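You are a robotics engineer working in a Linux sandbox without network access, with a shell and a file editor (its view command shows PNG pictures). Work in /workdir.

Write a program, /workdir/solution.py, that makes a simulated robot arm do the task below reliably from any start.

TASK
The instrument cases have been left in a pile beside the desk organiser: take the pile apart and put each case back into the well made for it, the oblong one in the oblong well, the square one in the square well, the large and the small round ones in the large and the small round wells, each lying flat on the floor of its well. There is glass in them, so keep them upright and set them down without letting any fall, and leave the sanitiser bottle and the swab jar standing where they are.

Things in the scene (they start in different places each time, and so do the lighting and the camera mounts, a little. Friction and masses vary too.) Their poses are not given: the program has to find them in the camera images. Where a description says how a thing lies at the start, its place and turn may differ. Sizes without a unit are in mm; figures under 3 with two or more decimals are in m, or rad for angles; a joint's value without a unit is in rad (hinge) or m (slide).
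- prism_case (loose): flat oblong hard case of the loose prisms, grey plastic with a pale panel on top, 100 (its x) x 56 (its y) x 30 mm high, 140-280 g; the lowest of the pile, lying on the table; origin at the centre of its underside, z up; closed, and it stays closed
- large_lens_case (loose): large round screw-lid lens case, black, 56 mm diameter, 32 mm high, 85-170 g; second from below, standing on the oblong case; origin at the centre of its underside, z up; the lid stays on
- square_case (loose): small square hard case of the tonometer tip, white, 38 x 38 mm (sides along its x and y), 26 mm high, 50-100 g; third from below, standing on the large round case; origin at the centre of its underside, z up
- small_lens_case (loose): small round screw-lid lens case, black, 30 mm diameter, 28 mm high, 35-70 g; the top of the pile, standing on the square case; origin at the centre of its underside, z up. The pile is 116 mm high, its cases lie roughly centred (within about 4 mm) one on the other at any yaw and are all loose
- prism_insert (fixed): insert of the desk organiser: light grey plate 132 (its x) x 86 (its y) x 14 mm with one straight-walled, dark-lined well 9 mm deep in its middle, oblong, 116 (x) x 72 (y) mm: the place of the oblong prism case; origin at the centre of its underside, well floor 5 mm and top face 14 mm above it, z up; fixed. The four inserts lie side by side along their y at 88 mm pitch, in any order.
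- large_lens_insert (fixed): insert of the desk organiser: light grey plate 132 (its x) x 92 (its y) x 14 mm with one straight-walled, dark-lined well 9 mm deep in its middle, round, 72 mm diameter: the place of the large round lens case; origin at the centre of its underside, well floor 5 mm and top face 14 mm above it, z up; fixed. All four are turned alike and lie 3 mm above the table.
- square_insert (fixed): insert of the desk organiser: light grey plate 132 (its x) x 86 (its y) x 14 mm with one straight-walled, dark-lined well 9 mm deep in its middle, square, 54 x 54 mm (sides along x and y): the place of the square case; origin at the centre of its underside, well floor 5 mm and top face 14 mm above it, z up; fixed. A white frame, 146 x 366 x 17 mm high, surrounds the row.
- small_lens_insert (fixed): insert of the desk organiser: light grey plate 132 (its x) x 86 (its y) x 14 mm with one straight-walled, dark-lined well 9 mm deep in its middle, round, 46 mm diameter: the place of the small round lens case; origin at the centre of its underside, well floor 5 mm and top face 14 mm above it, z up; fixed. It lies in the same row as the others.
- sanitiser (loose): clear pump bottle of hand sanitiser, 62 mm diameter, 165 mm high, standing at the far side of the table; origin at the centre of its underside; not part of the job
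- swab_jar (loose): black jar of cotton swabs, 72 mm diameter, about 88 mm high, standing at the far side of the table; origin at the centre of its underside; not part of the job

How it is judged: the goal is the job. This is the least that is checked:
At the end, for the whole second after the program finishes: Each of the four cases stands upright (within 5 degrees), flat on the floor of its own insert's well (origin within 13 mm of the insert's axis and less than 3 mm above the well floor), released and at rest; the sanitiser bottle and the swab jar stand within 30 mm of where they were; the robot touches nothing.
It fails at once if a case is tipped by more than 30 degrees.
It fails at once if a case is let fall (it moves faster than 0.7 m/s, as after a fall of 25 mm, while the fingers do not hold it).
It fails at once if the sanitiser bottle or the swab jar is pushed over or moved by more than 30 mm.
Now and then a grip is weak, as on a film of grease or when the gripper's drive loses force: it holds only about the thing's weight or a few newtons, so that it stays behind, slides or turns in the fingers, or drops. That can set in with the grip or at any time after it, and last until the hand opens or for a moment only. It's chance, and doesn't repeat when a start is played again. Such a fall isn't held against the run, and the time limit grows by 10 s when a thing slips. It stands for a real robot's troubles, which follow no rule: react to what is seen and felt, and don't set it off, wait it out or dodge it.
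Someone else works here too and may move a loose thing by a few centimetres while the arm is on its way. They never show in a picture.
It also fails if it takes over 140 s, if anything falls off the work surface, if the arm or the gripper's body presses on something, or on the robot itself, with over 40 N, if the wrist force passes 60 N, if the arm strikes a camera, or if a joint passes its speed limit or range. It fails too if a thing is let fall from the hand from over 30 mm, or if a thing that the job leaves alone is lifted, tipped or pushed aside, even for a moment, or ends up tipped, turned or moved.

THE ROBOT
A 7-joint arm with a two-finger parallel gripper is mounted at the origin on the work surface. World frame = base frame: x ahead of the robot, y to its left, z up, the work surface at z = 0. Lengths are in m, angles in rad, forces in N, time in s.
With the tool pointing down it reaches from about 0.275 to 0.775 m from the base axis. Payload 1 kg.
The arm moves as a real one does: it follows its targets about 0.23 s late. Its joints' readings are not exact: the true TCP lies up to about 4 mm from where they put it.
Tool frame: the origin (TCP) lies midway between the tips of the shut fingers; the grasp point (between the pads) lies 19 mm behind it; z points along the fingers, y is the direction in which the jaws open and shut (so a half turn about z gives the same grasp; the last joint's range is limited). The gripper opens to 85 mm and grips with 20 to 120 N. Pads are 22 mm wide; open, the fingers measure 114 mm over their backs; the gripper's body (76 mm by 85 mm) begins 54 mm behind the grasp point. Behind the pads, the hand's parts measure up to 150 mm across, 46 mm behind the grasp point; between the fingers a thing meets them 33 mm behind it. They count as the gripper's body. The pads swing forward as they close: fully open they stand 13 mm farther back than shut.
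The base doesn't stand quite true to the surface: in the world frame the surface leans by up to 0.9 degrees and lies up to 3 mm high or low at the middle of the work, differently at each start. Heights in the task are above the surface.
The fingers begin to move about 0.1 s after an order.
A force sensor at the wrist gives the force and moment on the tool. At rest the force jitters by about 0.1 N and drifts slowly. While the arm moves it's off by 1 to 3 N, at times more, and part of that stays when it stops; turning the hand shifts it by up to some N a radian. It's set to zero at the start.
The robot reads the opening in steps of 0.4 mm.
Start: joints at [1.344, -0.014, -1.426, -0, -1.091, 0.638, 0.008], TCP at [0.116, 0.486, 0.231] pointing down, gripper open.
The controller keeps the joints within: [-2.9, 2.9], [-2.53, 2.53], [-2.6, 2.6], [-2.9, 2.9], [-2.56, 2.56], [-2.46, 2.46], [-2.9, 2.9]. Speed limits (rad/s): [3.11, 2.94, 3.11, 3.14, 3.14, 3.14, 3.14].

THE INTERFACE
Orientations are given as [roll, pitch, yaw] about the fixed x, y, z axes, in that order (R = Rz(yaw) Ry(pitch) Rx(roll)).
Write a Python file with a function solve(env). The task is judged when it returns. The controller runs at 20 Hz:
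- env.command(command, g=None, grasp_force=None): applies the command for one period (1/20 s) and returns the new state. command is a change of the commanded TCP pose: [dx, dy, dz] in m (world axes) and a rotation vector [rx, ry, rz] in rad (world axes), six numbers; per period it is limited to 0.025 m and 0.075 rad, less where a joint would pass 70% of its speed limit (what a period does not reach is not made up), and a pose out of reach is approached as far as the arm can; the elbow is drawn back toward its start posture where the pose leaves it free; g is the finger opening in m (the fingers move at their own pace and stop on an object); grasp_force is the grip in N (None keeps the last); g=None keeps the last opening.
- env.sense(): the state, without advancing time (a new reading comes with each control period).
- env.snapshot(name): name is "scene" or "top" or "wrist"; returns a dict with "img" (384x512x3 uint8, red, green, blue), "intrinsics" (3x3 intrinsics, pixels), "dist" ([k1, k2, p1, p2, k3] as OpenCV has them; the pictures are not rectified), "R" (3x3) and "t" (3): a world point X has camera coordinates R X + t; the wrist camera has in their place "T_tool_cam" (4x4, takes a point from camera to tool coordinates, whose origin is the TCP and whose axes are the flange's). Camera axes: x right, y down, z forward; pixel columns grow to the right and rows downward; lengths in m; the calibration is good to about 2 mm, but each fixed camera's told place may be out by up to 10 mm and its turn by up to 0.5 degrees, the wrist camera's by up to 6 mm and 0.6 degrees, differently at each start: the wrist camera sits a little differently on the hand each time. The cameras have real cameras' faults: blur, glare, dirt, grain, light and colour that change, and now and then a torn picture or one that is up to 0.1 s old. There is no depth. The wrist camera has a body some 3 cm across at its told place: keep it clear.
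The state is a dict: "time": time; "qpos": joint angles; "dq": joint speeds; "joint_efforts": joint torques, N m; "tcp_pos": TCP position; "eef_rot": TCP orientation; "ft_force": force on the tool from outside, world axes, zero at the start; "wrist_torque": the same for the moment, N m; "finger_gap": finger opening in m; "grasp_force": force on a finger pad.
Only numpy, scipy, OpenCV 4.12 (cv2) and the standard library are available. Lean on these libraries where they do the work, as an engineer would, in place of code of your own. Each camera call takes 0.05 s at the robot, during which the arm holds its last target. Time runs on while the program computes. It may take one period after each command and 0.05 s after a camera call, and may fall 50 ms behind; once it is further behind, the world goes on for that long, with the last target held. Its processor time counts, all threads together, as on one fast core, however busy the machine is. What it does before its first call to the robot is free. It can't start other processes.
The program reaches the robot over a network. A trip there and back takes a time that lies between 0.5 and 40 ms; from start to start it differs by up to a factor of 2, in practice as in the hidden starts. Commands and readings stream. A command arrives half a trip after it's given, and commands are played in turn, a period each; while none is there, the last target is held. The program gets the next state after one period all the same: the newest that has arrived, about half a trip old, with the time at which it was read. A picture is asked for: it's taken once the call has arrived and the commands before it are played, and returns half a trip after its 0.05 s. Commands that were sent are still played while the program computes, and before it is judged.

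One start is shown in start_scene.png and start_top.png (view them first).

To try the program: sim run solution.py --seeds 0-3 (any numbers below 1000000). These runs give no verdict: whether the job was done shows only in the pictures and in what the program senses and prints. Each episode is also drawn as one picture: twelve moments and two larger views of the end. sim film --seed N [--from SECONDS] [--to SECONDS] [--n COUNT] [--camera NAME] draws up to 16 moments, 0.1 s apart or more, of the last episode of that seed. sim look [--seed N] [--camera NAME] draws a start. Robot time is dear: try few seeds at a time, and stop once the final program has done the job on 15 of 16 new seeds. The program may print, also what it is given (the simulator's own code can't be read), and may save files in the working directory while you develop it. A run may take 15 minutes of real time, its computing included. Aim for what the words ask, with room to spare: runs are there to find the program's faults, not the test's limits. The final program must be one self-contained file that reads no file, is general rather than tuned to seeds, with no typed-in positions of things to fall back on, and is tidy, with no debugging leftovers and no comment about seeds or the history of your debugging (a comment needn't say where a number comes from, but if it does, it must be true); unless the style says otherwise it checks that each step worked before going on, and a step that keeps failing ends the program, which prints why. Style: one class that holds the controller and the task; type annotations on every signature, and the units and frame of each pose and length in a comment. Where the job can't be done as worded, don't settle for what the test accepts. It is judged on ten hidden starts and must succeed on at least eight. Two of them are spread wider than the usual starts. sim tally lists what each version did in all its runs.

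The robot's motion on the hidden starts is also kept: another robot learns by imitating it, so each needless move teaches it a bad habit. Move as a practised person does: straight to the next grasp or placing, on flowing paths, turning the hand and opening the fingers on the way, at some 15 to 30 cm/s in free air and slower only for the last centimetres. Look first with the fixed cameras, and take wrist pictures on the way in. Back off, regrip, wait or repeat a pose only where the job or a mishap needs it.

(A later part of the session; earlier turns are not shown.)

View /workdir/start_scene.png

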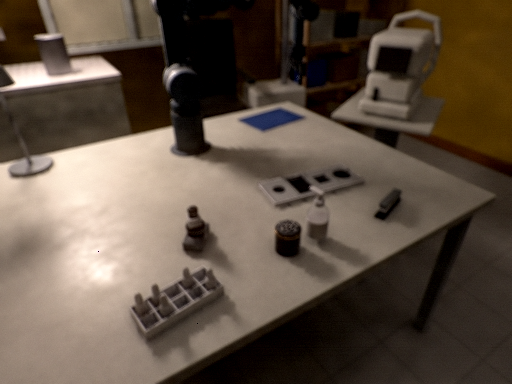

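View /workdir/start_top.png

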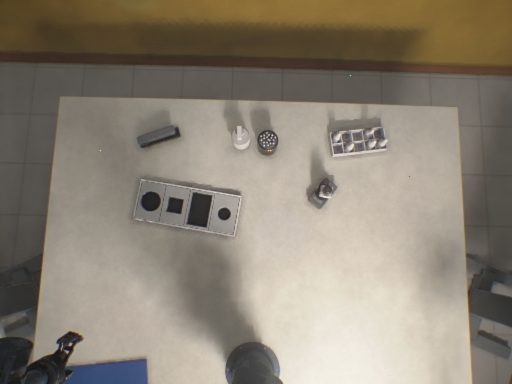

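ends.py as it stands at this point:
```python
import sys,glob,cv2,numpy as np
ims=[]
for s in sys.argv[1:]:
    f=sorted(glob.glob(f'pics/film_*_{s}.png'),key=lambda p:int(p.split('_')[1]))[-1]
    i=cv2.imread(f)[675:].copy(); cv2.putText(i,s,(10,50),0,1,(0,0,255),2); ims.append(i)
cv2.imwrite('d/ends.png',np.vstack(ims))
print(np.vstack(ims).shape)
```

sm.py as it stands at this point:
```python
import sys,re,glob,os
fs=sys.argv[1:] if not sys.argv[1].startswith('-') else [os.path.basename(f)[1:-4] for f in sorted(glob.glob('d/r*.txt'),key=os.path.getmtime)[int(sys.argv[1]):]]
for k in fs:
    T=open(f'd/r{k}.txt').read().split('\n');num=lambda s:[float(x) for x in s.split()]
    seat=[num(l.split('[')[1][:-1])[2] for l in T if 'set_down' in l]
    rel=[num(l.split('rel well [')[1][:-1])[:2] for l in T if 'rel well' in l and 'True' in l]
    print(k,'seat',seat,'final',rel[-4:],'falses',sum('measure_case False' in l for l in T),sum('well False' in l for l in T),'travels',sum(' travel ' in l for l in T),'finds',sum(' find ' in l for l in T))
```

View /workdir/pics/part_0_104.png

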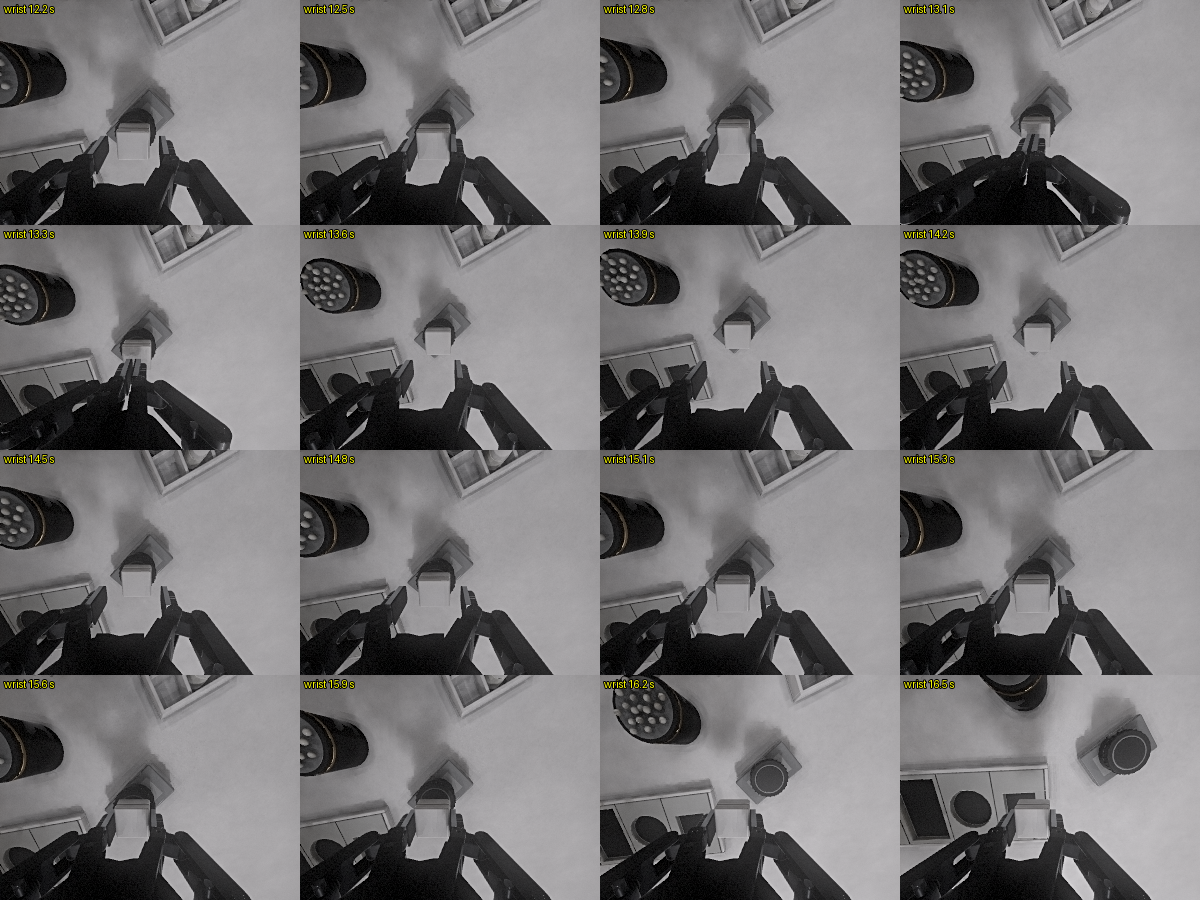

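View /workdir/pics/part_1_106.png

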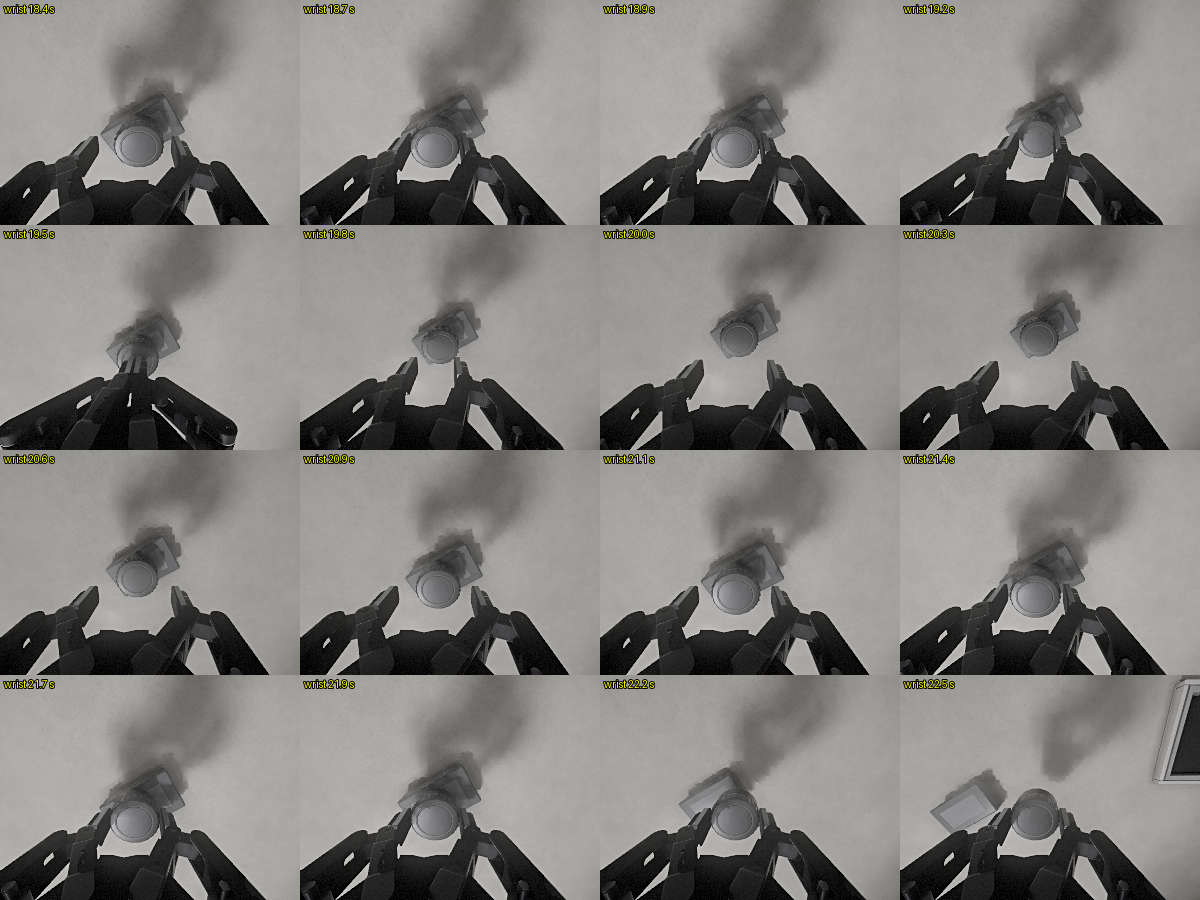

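```bash
cd /workdir && sim run solution.py --seeds 110-115 | grep -v drawn; python3 ends.py 110 111 112 && cp d/ends.png d/e1.png; python3 ends.py 113 114 115
```

```text
seed 110: ran (31.38 s, 0.38 s of it while the program computed)
  peaks (forces smoothed over 0.04 s; joint_speed as a share of its limit): {'wrist_N': 14.23, 'joint_speed': 0.22}
  printed:
    All four cases are in their wells.
seed 111: ran (44.31 s, 0.2 s of it while the program computed)
  peaks (forces smoothed over 0.04 s; joint_speed as a share of its limit): {'wrist_N': 16.36, 'joint_speed': 0.27}
  printed:
    6.1 s, small round case: it slipped from the fingers.
    28.1 s, large round case: the grip gave way.
    All four cases are in their wells.
seed 112: ran (32.34 s, 0.34 s of it while the program computed)
  peaks (forces smoothed over 0.04 s; joint_speed as a share of its limit): {'wrist_N': 18.72, 'joint_speed': 0.24}
  printed:
    11.2 s, square case: it slipped from the fingers.
    All four cases are in their wells.
seed 113: ran (35.19 s, 0.57 s of it while the program computed)
  peaks (forces smoothed over 0.04 s; joint_speed as a share of its limit): {'wrist_N': 19.71, 'joint_speed': 0.23}
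  printed:
    11.7 s, square case: it slipped from the fingers.
    27.0 s, oblong case: it slipped from the fingers.
    All four cases are in their wells.
seed 114: ran (31.04 s, 0.25 s of it while the program computed)
  peaks (forces smoothed over 0.04 s; joint_speed as a share of its limit): {'wrist_N': 17.74, 'joint_speed': 0.28}
  printed:
    All four cases are in their wells.
seed 115: ran (28.82 s, 0.24 s of it while the program computed)
  peaks (forces smoothed over 0.04 s; joint_speed as a share of its limit): {'wrist_N': 21.8, 'joint_speed': 0.38}
  printed:
    All four cases are in their wells.
6 run
(1350, 1200, 3)
(1350, 1200, 3)
```

View /workdir/d/e1.png

View /workdir/d/ends.png

```bash
cd /workdir && sim film --seed 111 --from 4.6 --to 12 --n 16 --camera wrist; sim film --seed 111 --from 26.2 --to 31 --n 16 --camera wrist; sim film --seed 112 --from 10.4 --to 13.4 --n 8 --camera wrist; sim film --seed 113 --from 10.9 --to 13.9 --n 8 --camera wrist;  sim film --seed 113 --from 26.2 --to 29.2 --n 8 --camera wrist
```

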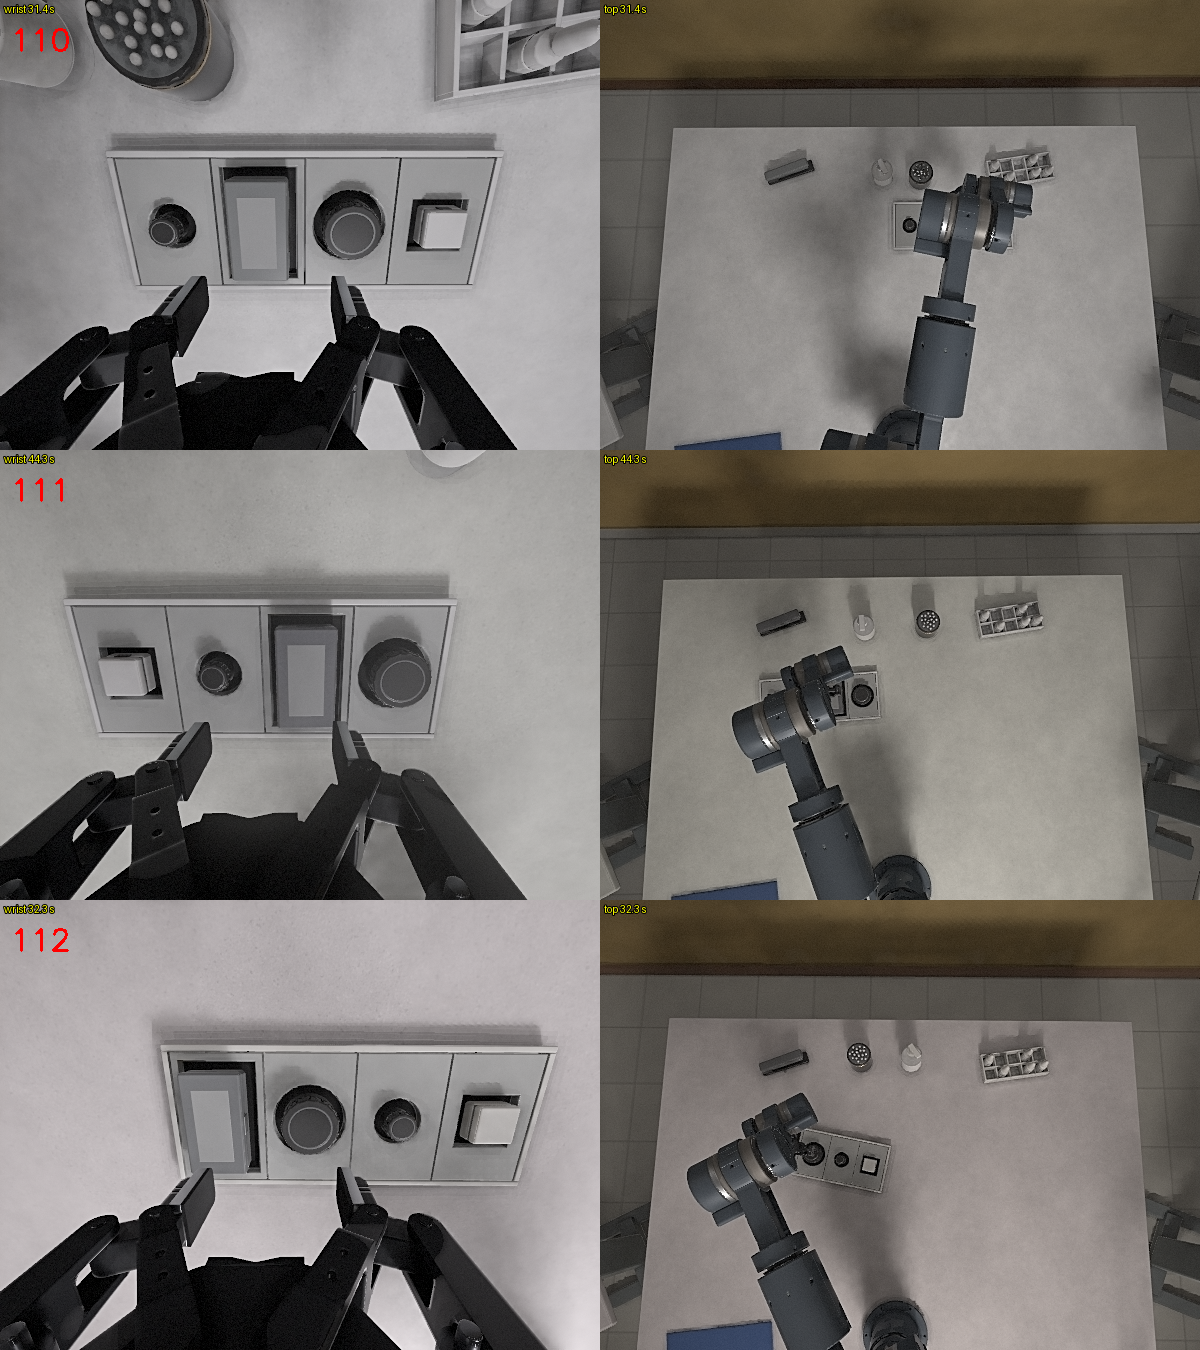

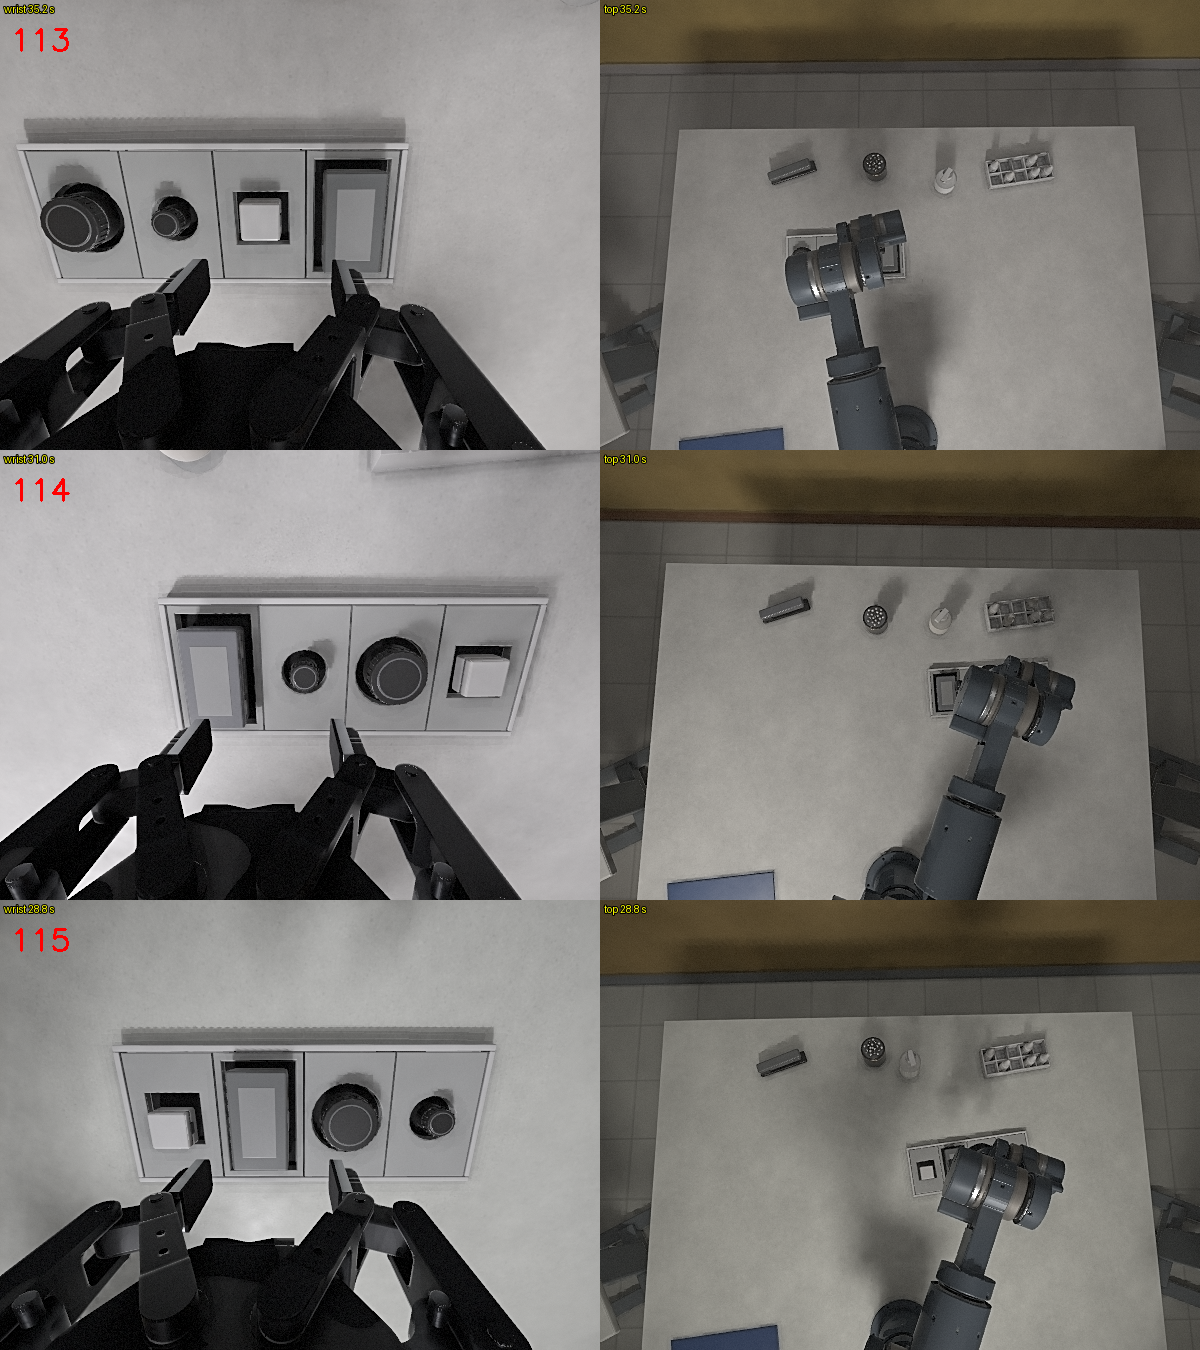

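```text
picture: /workdir/pics/part_2_111.png
picture: /workdir/pics/part_3_111.png
picture: /workdir/pics/part_4_112.png
picture: /workdir/pics/part_5_113.png
picture: /workdir/pics/part_6_113.png
```

```bash
cd /workdir && sim film --seed 115 --from 8.5 --to 14.5 --n 16 --camera wrist; python3 -c "
import cv2,numpy as np,glob
i=cv2.imread(sorted(glob.glob('pics/film_*_115.png'))[-1])[675:]
a=cv2.resize(i[160:290,115:245],None,fx=4,fy=4,interpolation=cv2.INTER_CUBIC)
b=cv2.resize(i[237:302,895:960],None,fx=8,fy=8,interpolation=cv2.INTER_CUBIC)
cv2.imwrite('d/z.png',np.hstack([a,b]))
cv2.imwrite('d/e1.png',np.vstack([cv2.imread('pics/part_%s.png'%p) for p in ('4_112','5_113','6_113')]))"
```

View /workdir/d/z.png

View /workdir/pics/part_7_115.png

View /workdir/pics/part_2_111.png

View /workdir/pics/part_3_111.png

View /workdir/d/e1.png

```text
picture: /workdir/pics/part_7_115.png
```

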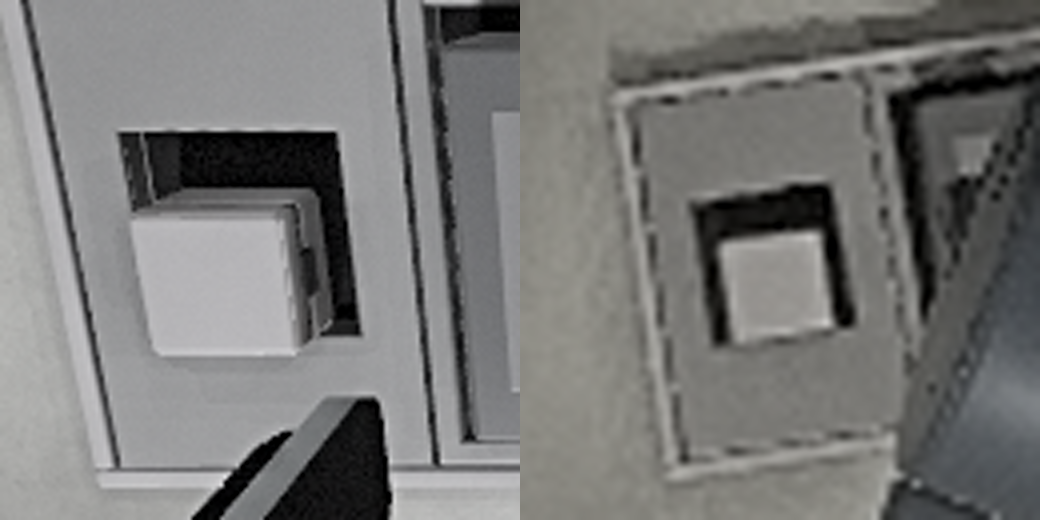

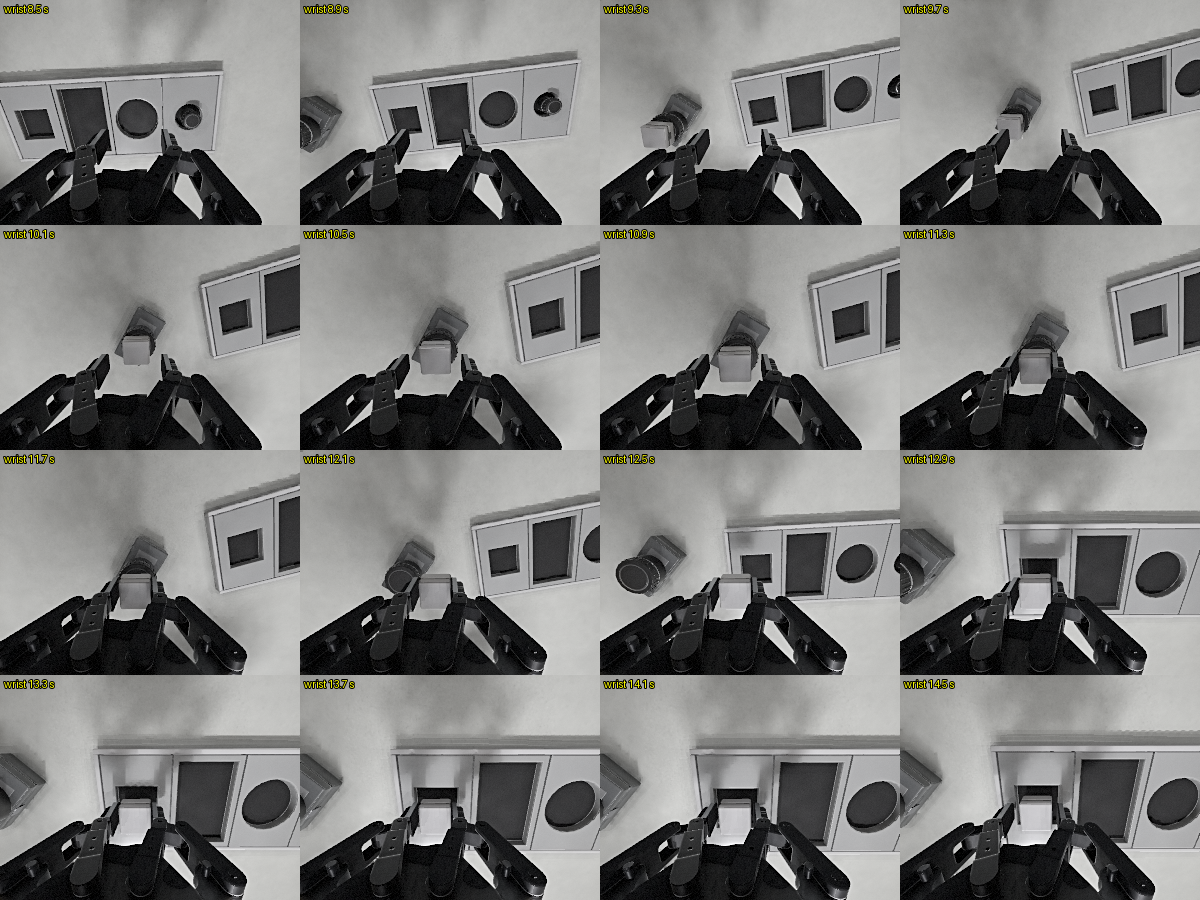

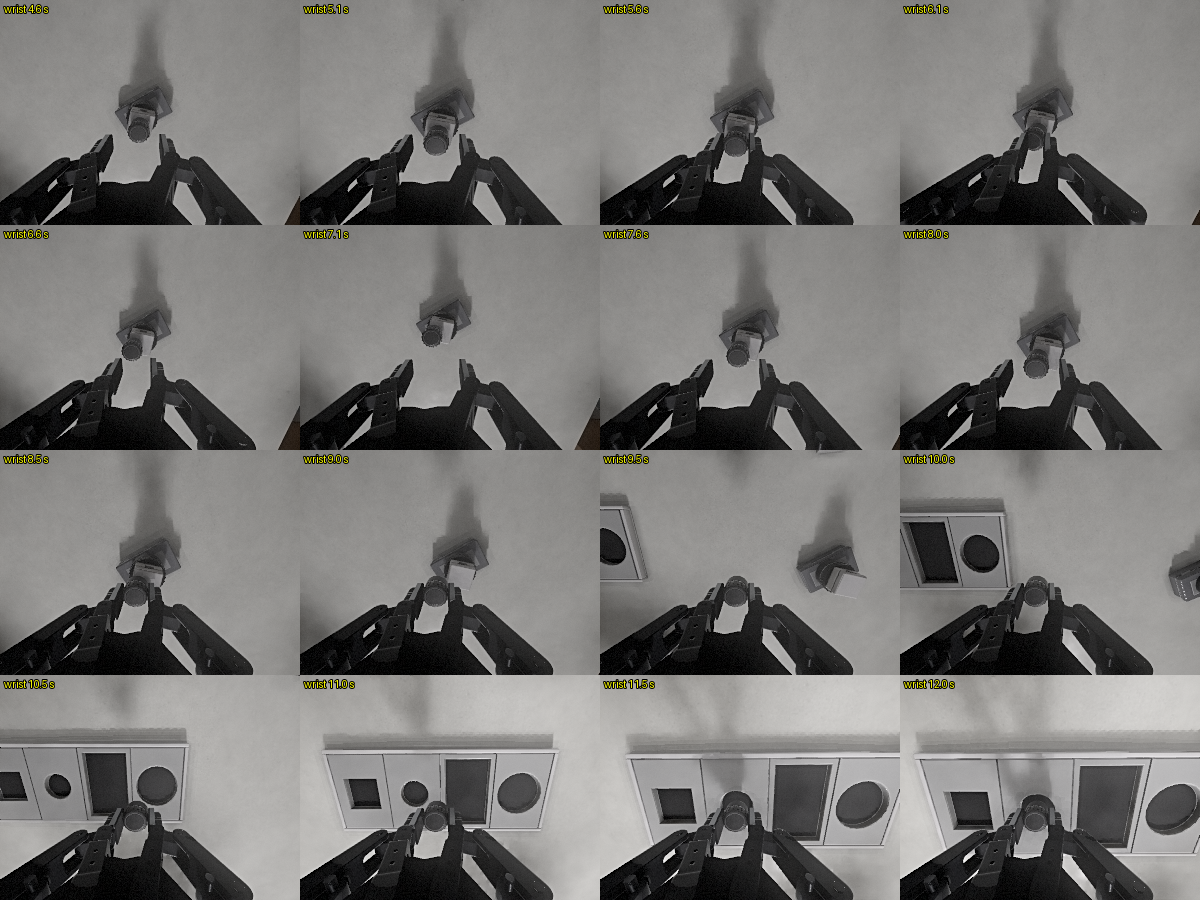

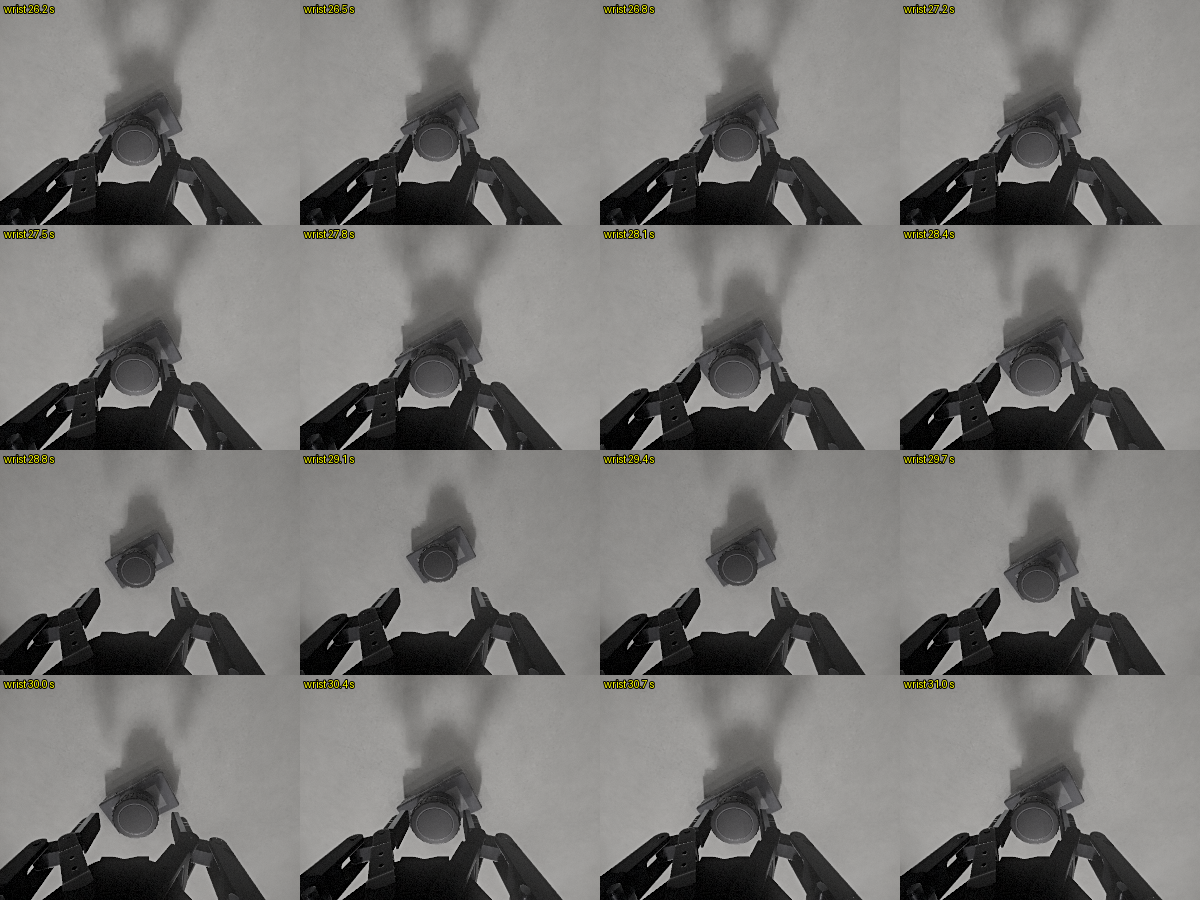

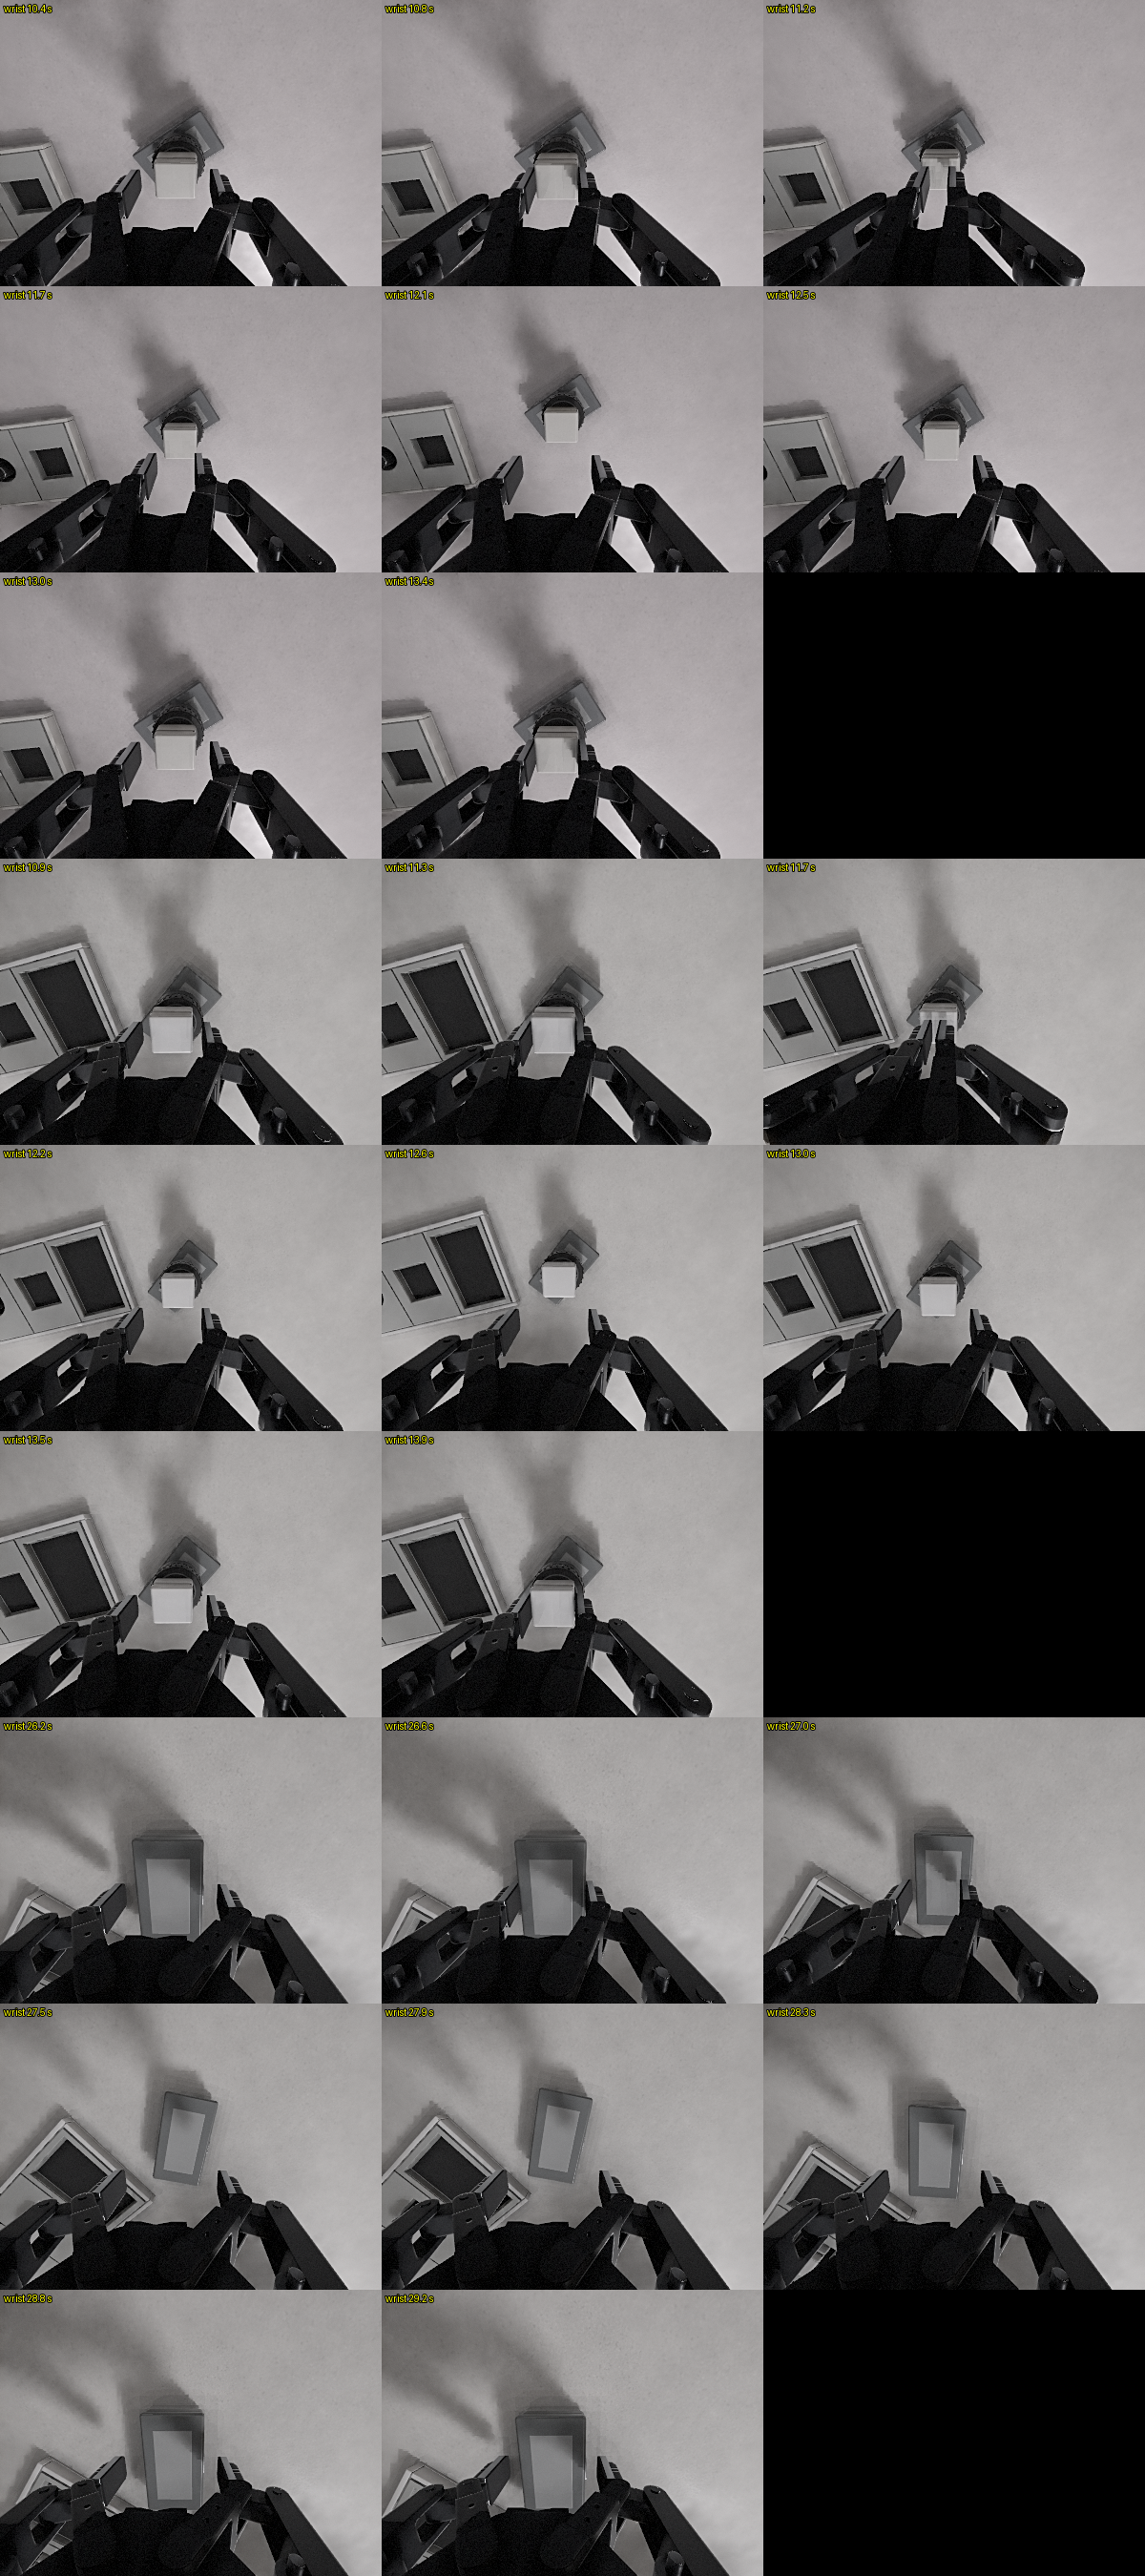

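```bash
cd /workdir && sim film --seed 115 --from 13.2 --to 14.7 --n 16 --camera wrist; sim film --seed 115 --from 19.5 --to 28.8 --n 12 --camera wrist; python3 -c "
import cv2,numpy as np,glob
i=cv2.imread('pics/part_8_115.png');print(i.shape)
t=[cv2.resize(i[r*225+95:r*225+175,c*300+95:c*300+175],None,fx=4,fy=4,interpolation=cv2.INTER_CUBIC) for r in range(4) for c in range(4)]
cv2.imwrite('d/z.png',np.vstack([np.hstack(t[k:k+4]) for k in range(0,16,4)]))
i=cv2.imread(sorted(glob.glob('pics/film_*_115.png'))[-1])[675:]
j=cv2.imread(sorted(glob.glob('pics/film_*_101.png'))[-1])[675:]
g=lambda a:cv2.resize((255*(a/255.)**0.6).astype('uint8'),None,fx=7,fy=7,interpolation=cv2.INTER_CUBIC)
cv2.imwrite('d/e1.png',np.hstack([g(i[180:265,135:220]),g(j[185:270,85:170])]))"; sim tally | tail -15
```

View /workdir/d/z.png

View /workdir/d/e1.png

```text
picture: /workdir/pics/part_8_115.png
picture: /workdir/pics/part_9_115.png
(900, 1200, 3)
version 1, probe.py: 1 runs, on seeds 0; peak wrist force 0 N, highest fall 0 mm, largest shift of a thing to be left alone 0 mm
version 2, probe.py: 19 runs, on seeds 1-19; peak wrist force 0 N, highest fall 0 mm, largest shift of a thing to be left alone 0 mm
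version 3, probe2.py: 1 runs, on seeds 0; peak wrist force 1 N, highest fall 0 mm, largest shift of a thing to be left alone 0 mm
version 4, dev.py: 1 runs, on seeds 0; peak wrist force 19 N, highest fall 0 mm, largest shift of a thing to be left alone 0 mm
version 5, dev.py: 4 runs, on seeds 1-4; peak wrist force 21 N, highest fall 0 mm, largest shift of a thing to be left alone 0 mm
version 6, dev.py: 1 runs, on seeds 5; peak wrist force 28 N, highest fall 0 mm, largest shift of a thing to be left alone 0 mm
version 7, dev.py: 8 runs, on seeds 6-13; peak wrist force 23 N, highest fall 0 mm, largest shift of a thing to be left alone 0 mm
version 8, dev.py: 4 runs, on seeds 14-17; peak wrist force 22 N, highest fall 82 mm, largest shift of a thing to be left alone 0 mm
version 9, dev.py: 4 runs, on seeds 18-21; peak wrist force 50 N, highest fall 67 mm, largest shift of a thing to be left alone 0 mm
version 10, dev.py: 4 runs, on seeds 22-25; peak wrist force 42 N, highest fall 0 mm, largest shift of a thing to be left alone 0 mm
version 11, dev.py: 4 runs, on seeds 25-28; peak wrist force 18 N, highest fall 0 mm, largest shift of a thing to be left alone 2 mm
version 12, solution.py as it stands: 16 runs, on seeds 100-115; peak wrist force 25 N, highest fall 0 mm, largest shift of a thing to be left alone 0 mm
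```

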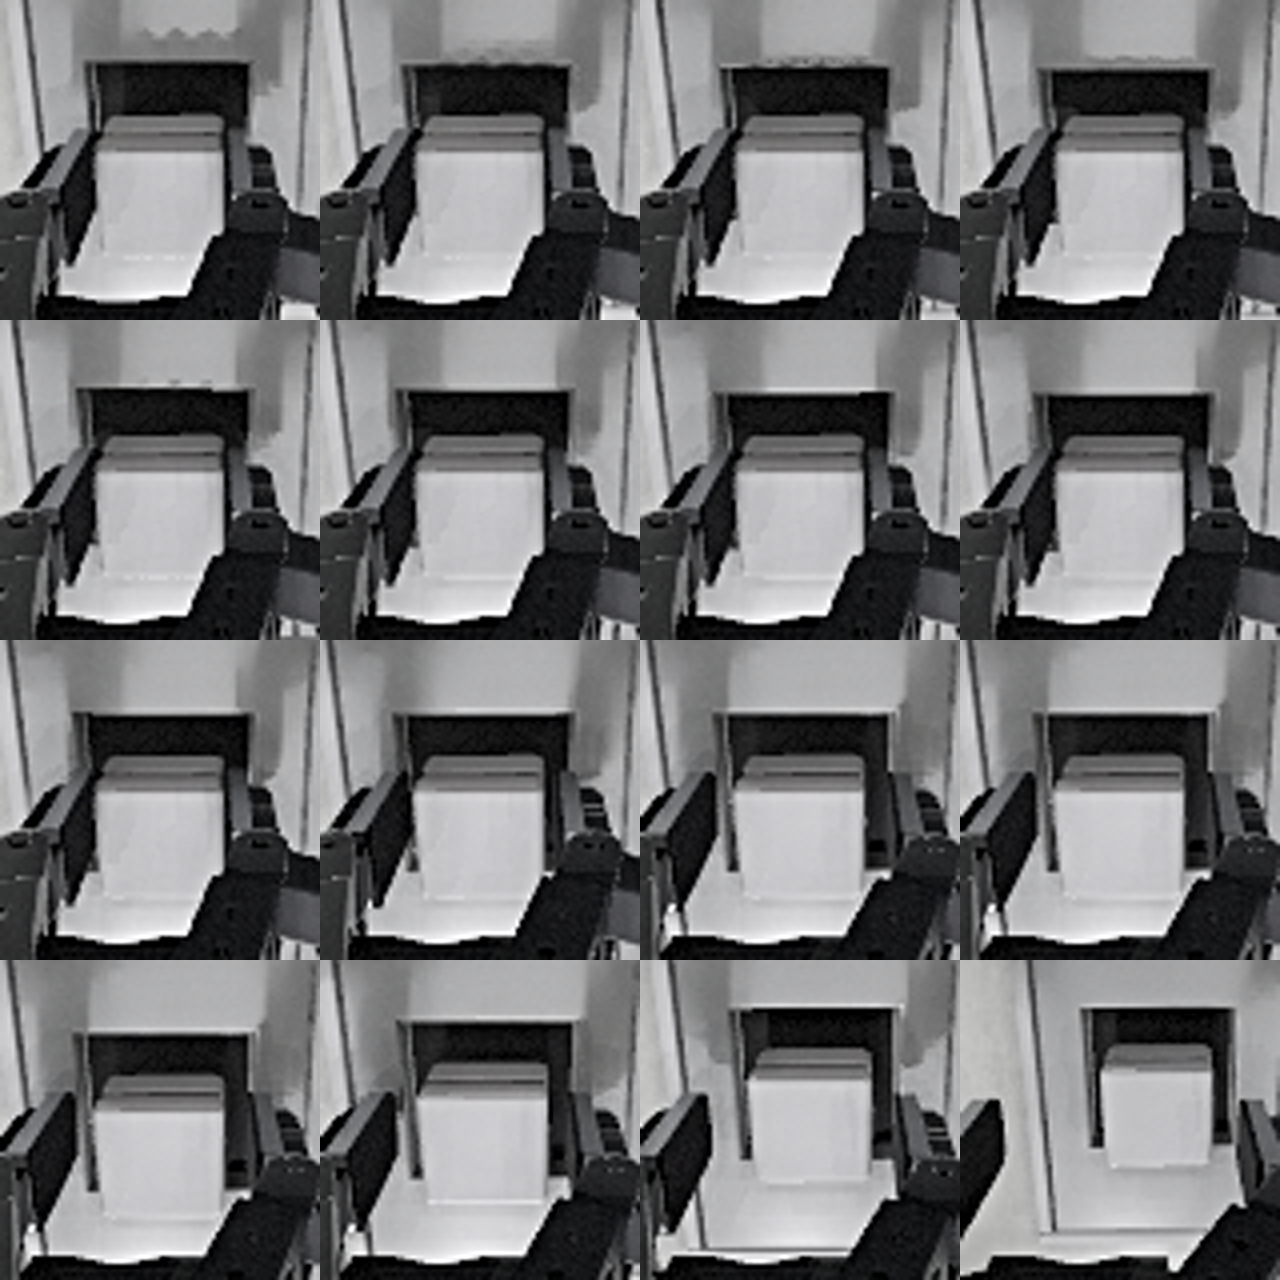

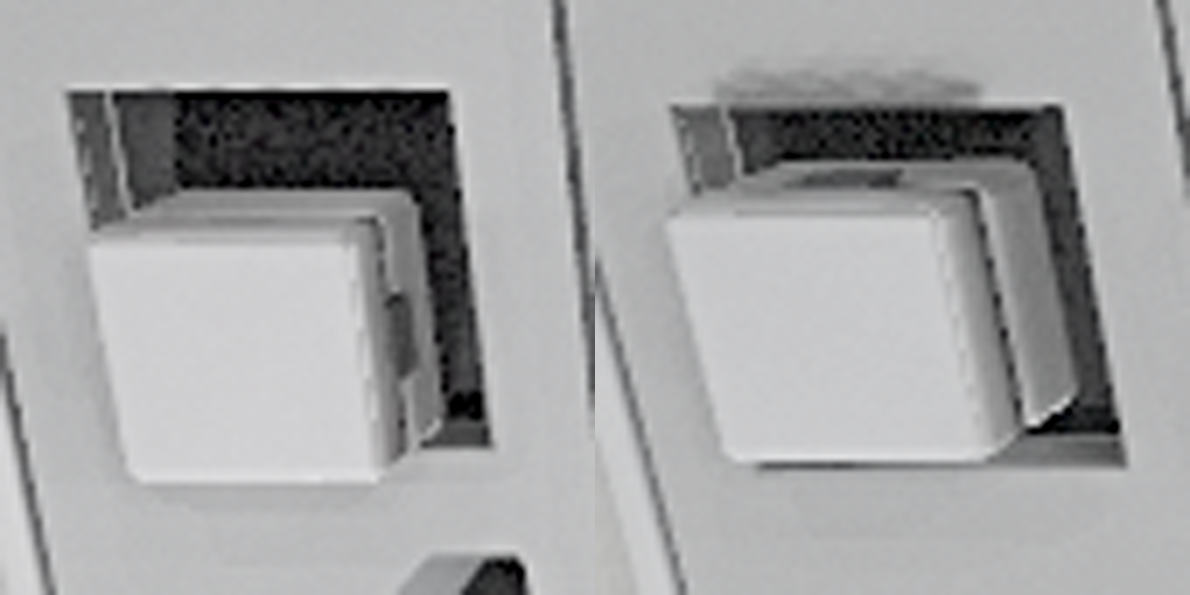

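```bash
cd /workdir && python3 -c "
import cv2,numpy as np
cv2.imwrite('d/z.png',np.vstack([np.hstack([cv2.imread(f'pics/film_51_{s}.png')[675:,600:] for s in p]) for p in ((25,26),(27,28))]))"; python3 sm.py -4 | cut -c1-200 | head -120; cat devtail.py
```

View /workdir/d/z.png

```text
48759_13 seat [-1.1, -0.8, -0.5, -0.8] final [[0.9, 0.1], [-0.1, 0.1], [0.4, 0.7], [1.2, 0.8]] falses 0 0 travels 9 finds 0
48975_9 seat [-1.0, -2.4, -3.3, -3.7] final [[-0.1, 0.2], [1.0, -0.7], [0.6, -5.0], [-0.6, -0.9]] falses 0 0 travels 9 finds 0
49148_12 seat [-0.7, -1.6, 0.1, -1.3] final [[0.3, -1.5], [0.5, -3.3], [1.0, -0.6], [-0.5, 0.2]] falses 3 0 travels 10 finds 0
49353_10 seat [1.2, 1.0, -0.5, 0.4] final [[-1.8, 0.5], [-1.5, 0.3], [-1.4, 0.6], [-3.0, 0.5]] falses 2 0 travels 9 finds 0

import copy as _cp, pickle as _pk, os as _os, time as _tm
_LOG={'steps':[],'pics':[],'ev':[]}
class _Env:
    def __init__(s,e): s.e=e
    def sense(s): return s.e.sense()
    def command(s,c,g=None,f=None):
        st=s.e.command(c,g,f); _LOG['steps'].append((st,np.array(c),g)); return st
    def snapshot(s,n):
        a=s.e.sense();c=s.e.snapshot(n);_LOG['pics'].append((n,a,c,s.e.sense()));return c
def _say(*a):
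    _LOG['ev'].append(' '.join(str(x) for x in a))
np.set_printoptions(precision=1,suppress=True,linewidth=200)
def _wrapf(name,fmt):
    f=globals()[name]
    def g(*a,**k):
        t=_tm.process_time();r=f(*a,**k);_LOG.setdefault('calls',[]).append(_cp.deepcopy((name,len(_LOG['pics'])-1,[x for x in a if not isinstance(x,SimpleNamespace) and getattr(x,'size',0)<1000],r)))
        _say('     ',name,'pic',len(_LOG['pics'])-1,fmt(r),f'{(_tm.process_time()-t)*1e3:.0f}ms');return r
    globals()[name]=g
_st=lambda r:f'{list(r[0].values())[-1]*1e3} q={r[1]:.2f}'
_wrapf('match_stack',_st);_wrapf('fit_stack',_st);_wrapf('fit_wells',lambda r:f'{r[0]*1e3} q={r[1]:.2f}');_wrapf('fit_mount',lambda r:f'{r[0]*1e3} q={r[1]:.2f}')
_wrapf('match_parts',lambda r:r*1e3);_wrapf('match_organiser',lambda r:f'{r[0]*1e3} {r[2]:.2f}')
def _wrapm(name):
    f=getattr(CaseSorter,name)
    def g(self,*a,**k):
        _LOG['self']=self;t=self.state['time'];r=f(self,*a,**k)
        ex=''
        if name=='set_down': ex=f'above seat {(self.hand()-a[0])*1e3}'
        if name=='reach_down': ex=f'goal {a[1]()*1e3} off {(self.hand()-a[1]())*1e3}'
        if name=='close': ex=f"gap {self.state['finger_gap']*1e3:.1f} F {self.state['grasp_force']:.1f}"
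        if name=='measure_case': ex=f'{a[0]} {self.cases[a[0]]*1e3}'+(f' rel well {(self.cases[a[0]]-self.well(a[0]))*1e3}' if a[0] not in self.pile else '')
        if name=='measure_well': ex=f'{self.well(a[0])*1e3}'
        _say(f"{t:.2f}-{self.state['time']:.2f}",name,r,ex);return r
    setattr(CaseSorter,name,g)
for _n in 'survey travel measure_case measure_well reach_down close set_down release find inspect pick place'.split():
    if hasattr(CaseSorter,_n):_wrapm(_n)
_solve=solve
def solve(env):
    try:_solve(_Env(env))
    finally:
        s=_LOG.pop('self',None)
        if s:_LOG['camera']=s.camera
        k=_os.environ.get('X','')+'%05d'%(int(_tm.time()*100)%100000)+'_%d'%(_os.getpid()%100)
        _pk.dump(_LOG,open(f'd/r{k}.pkl','wb'));open(f'd/r{k}.txt','w').write('\n'.join(_LOG['ev'])+'\n');print('log',k)
```

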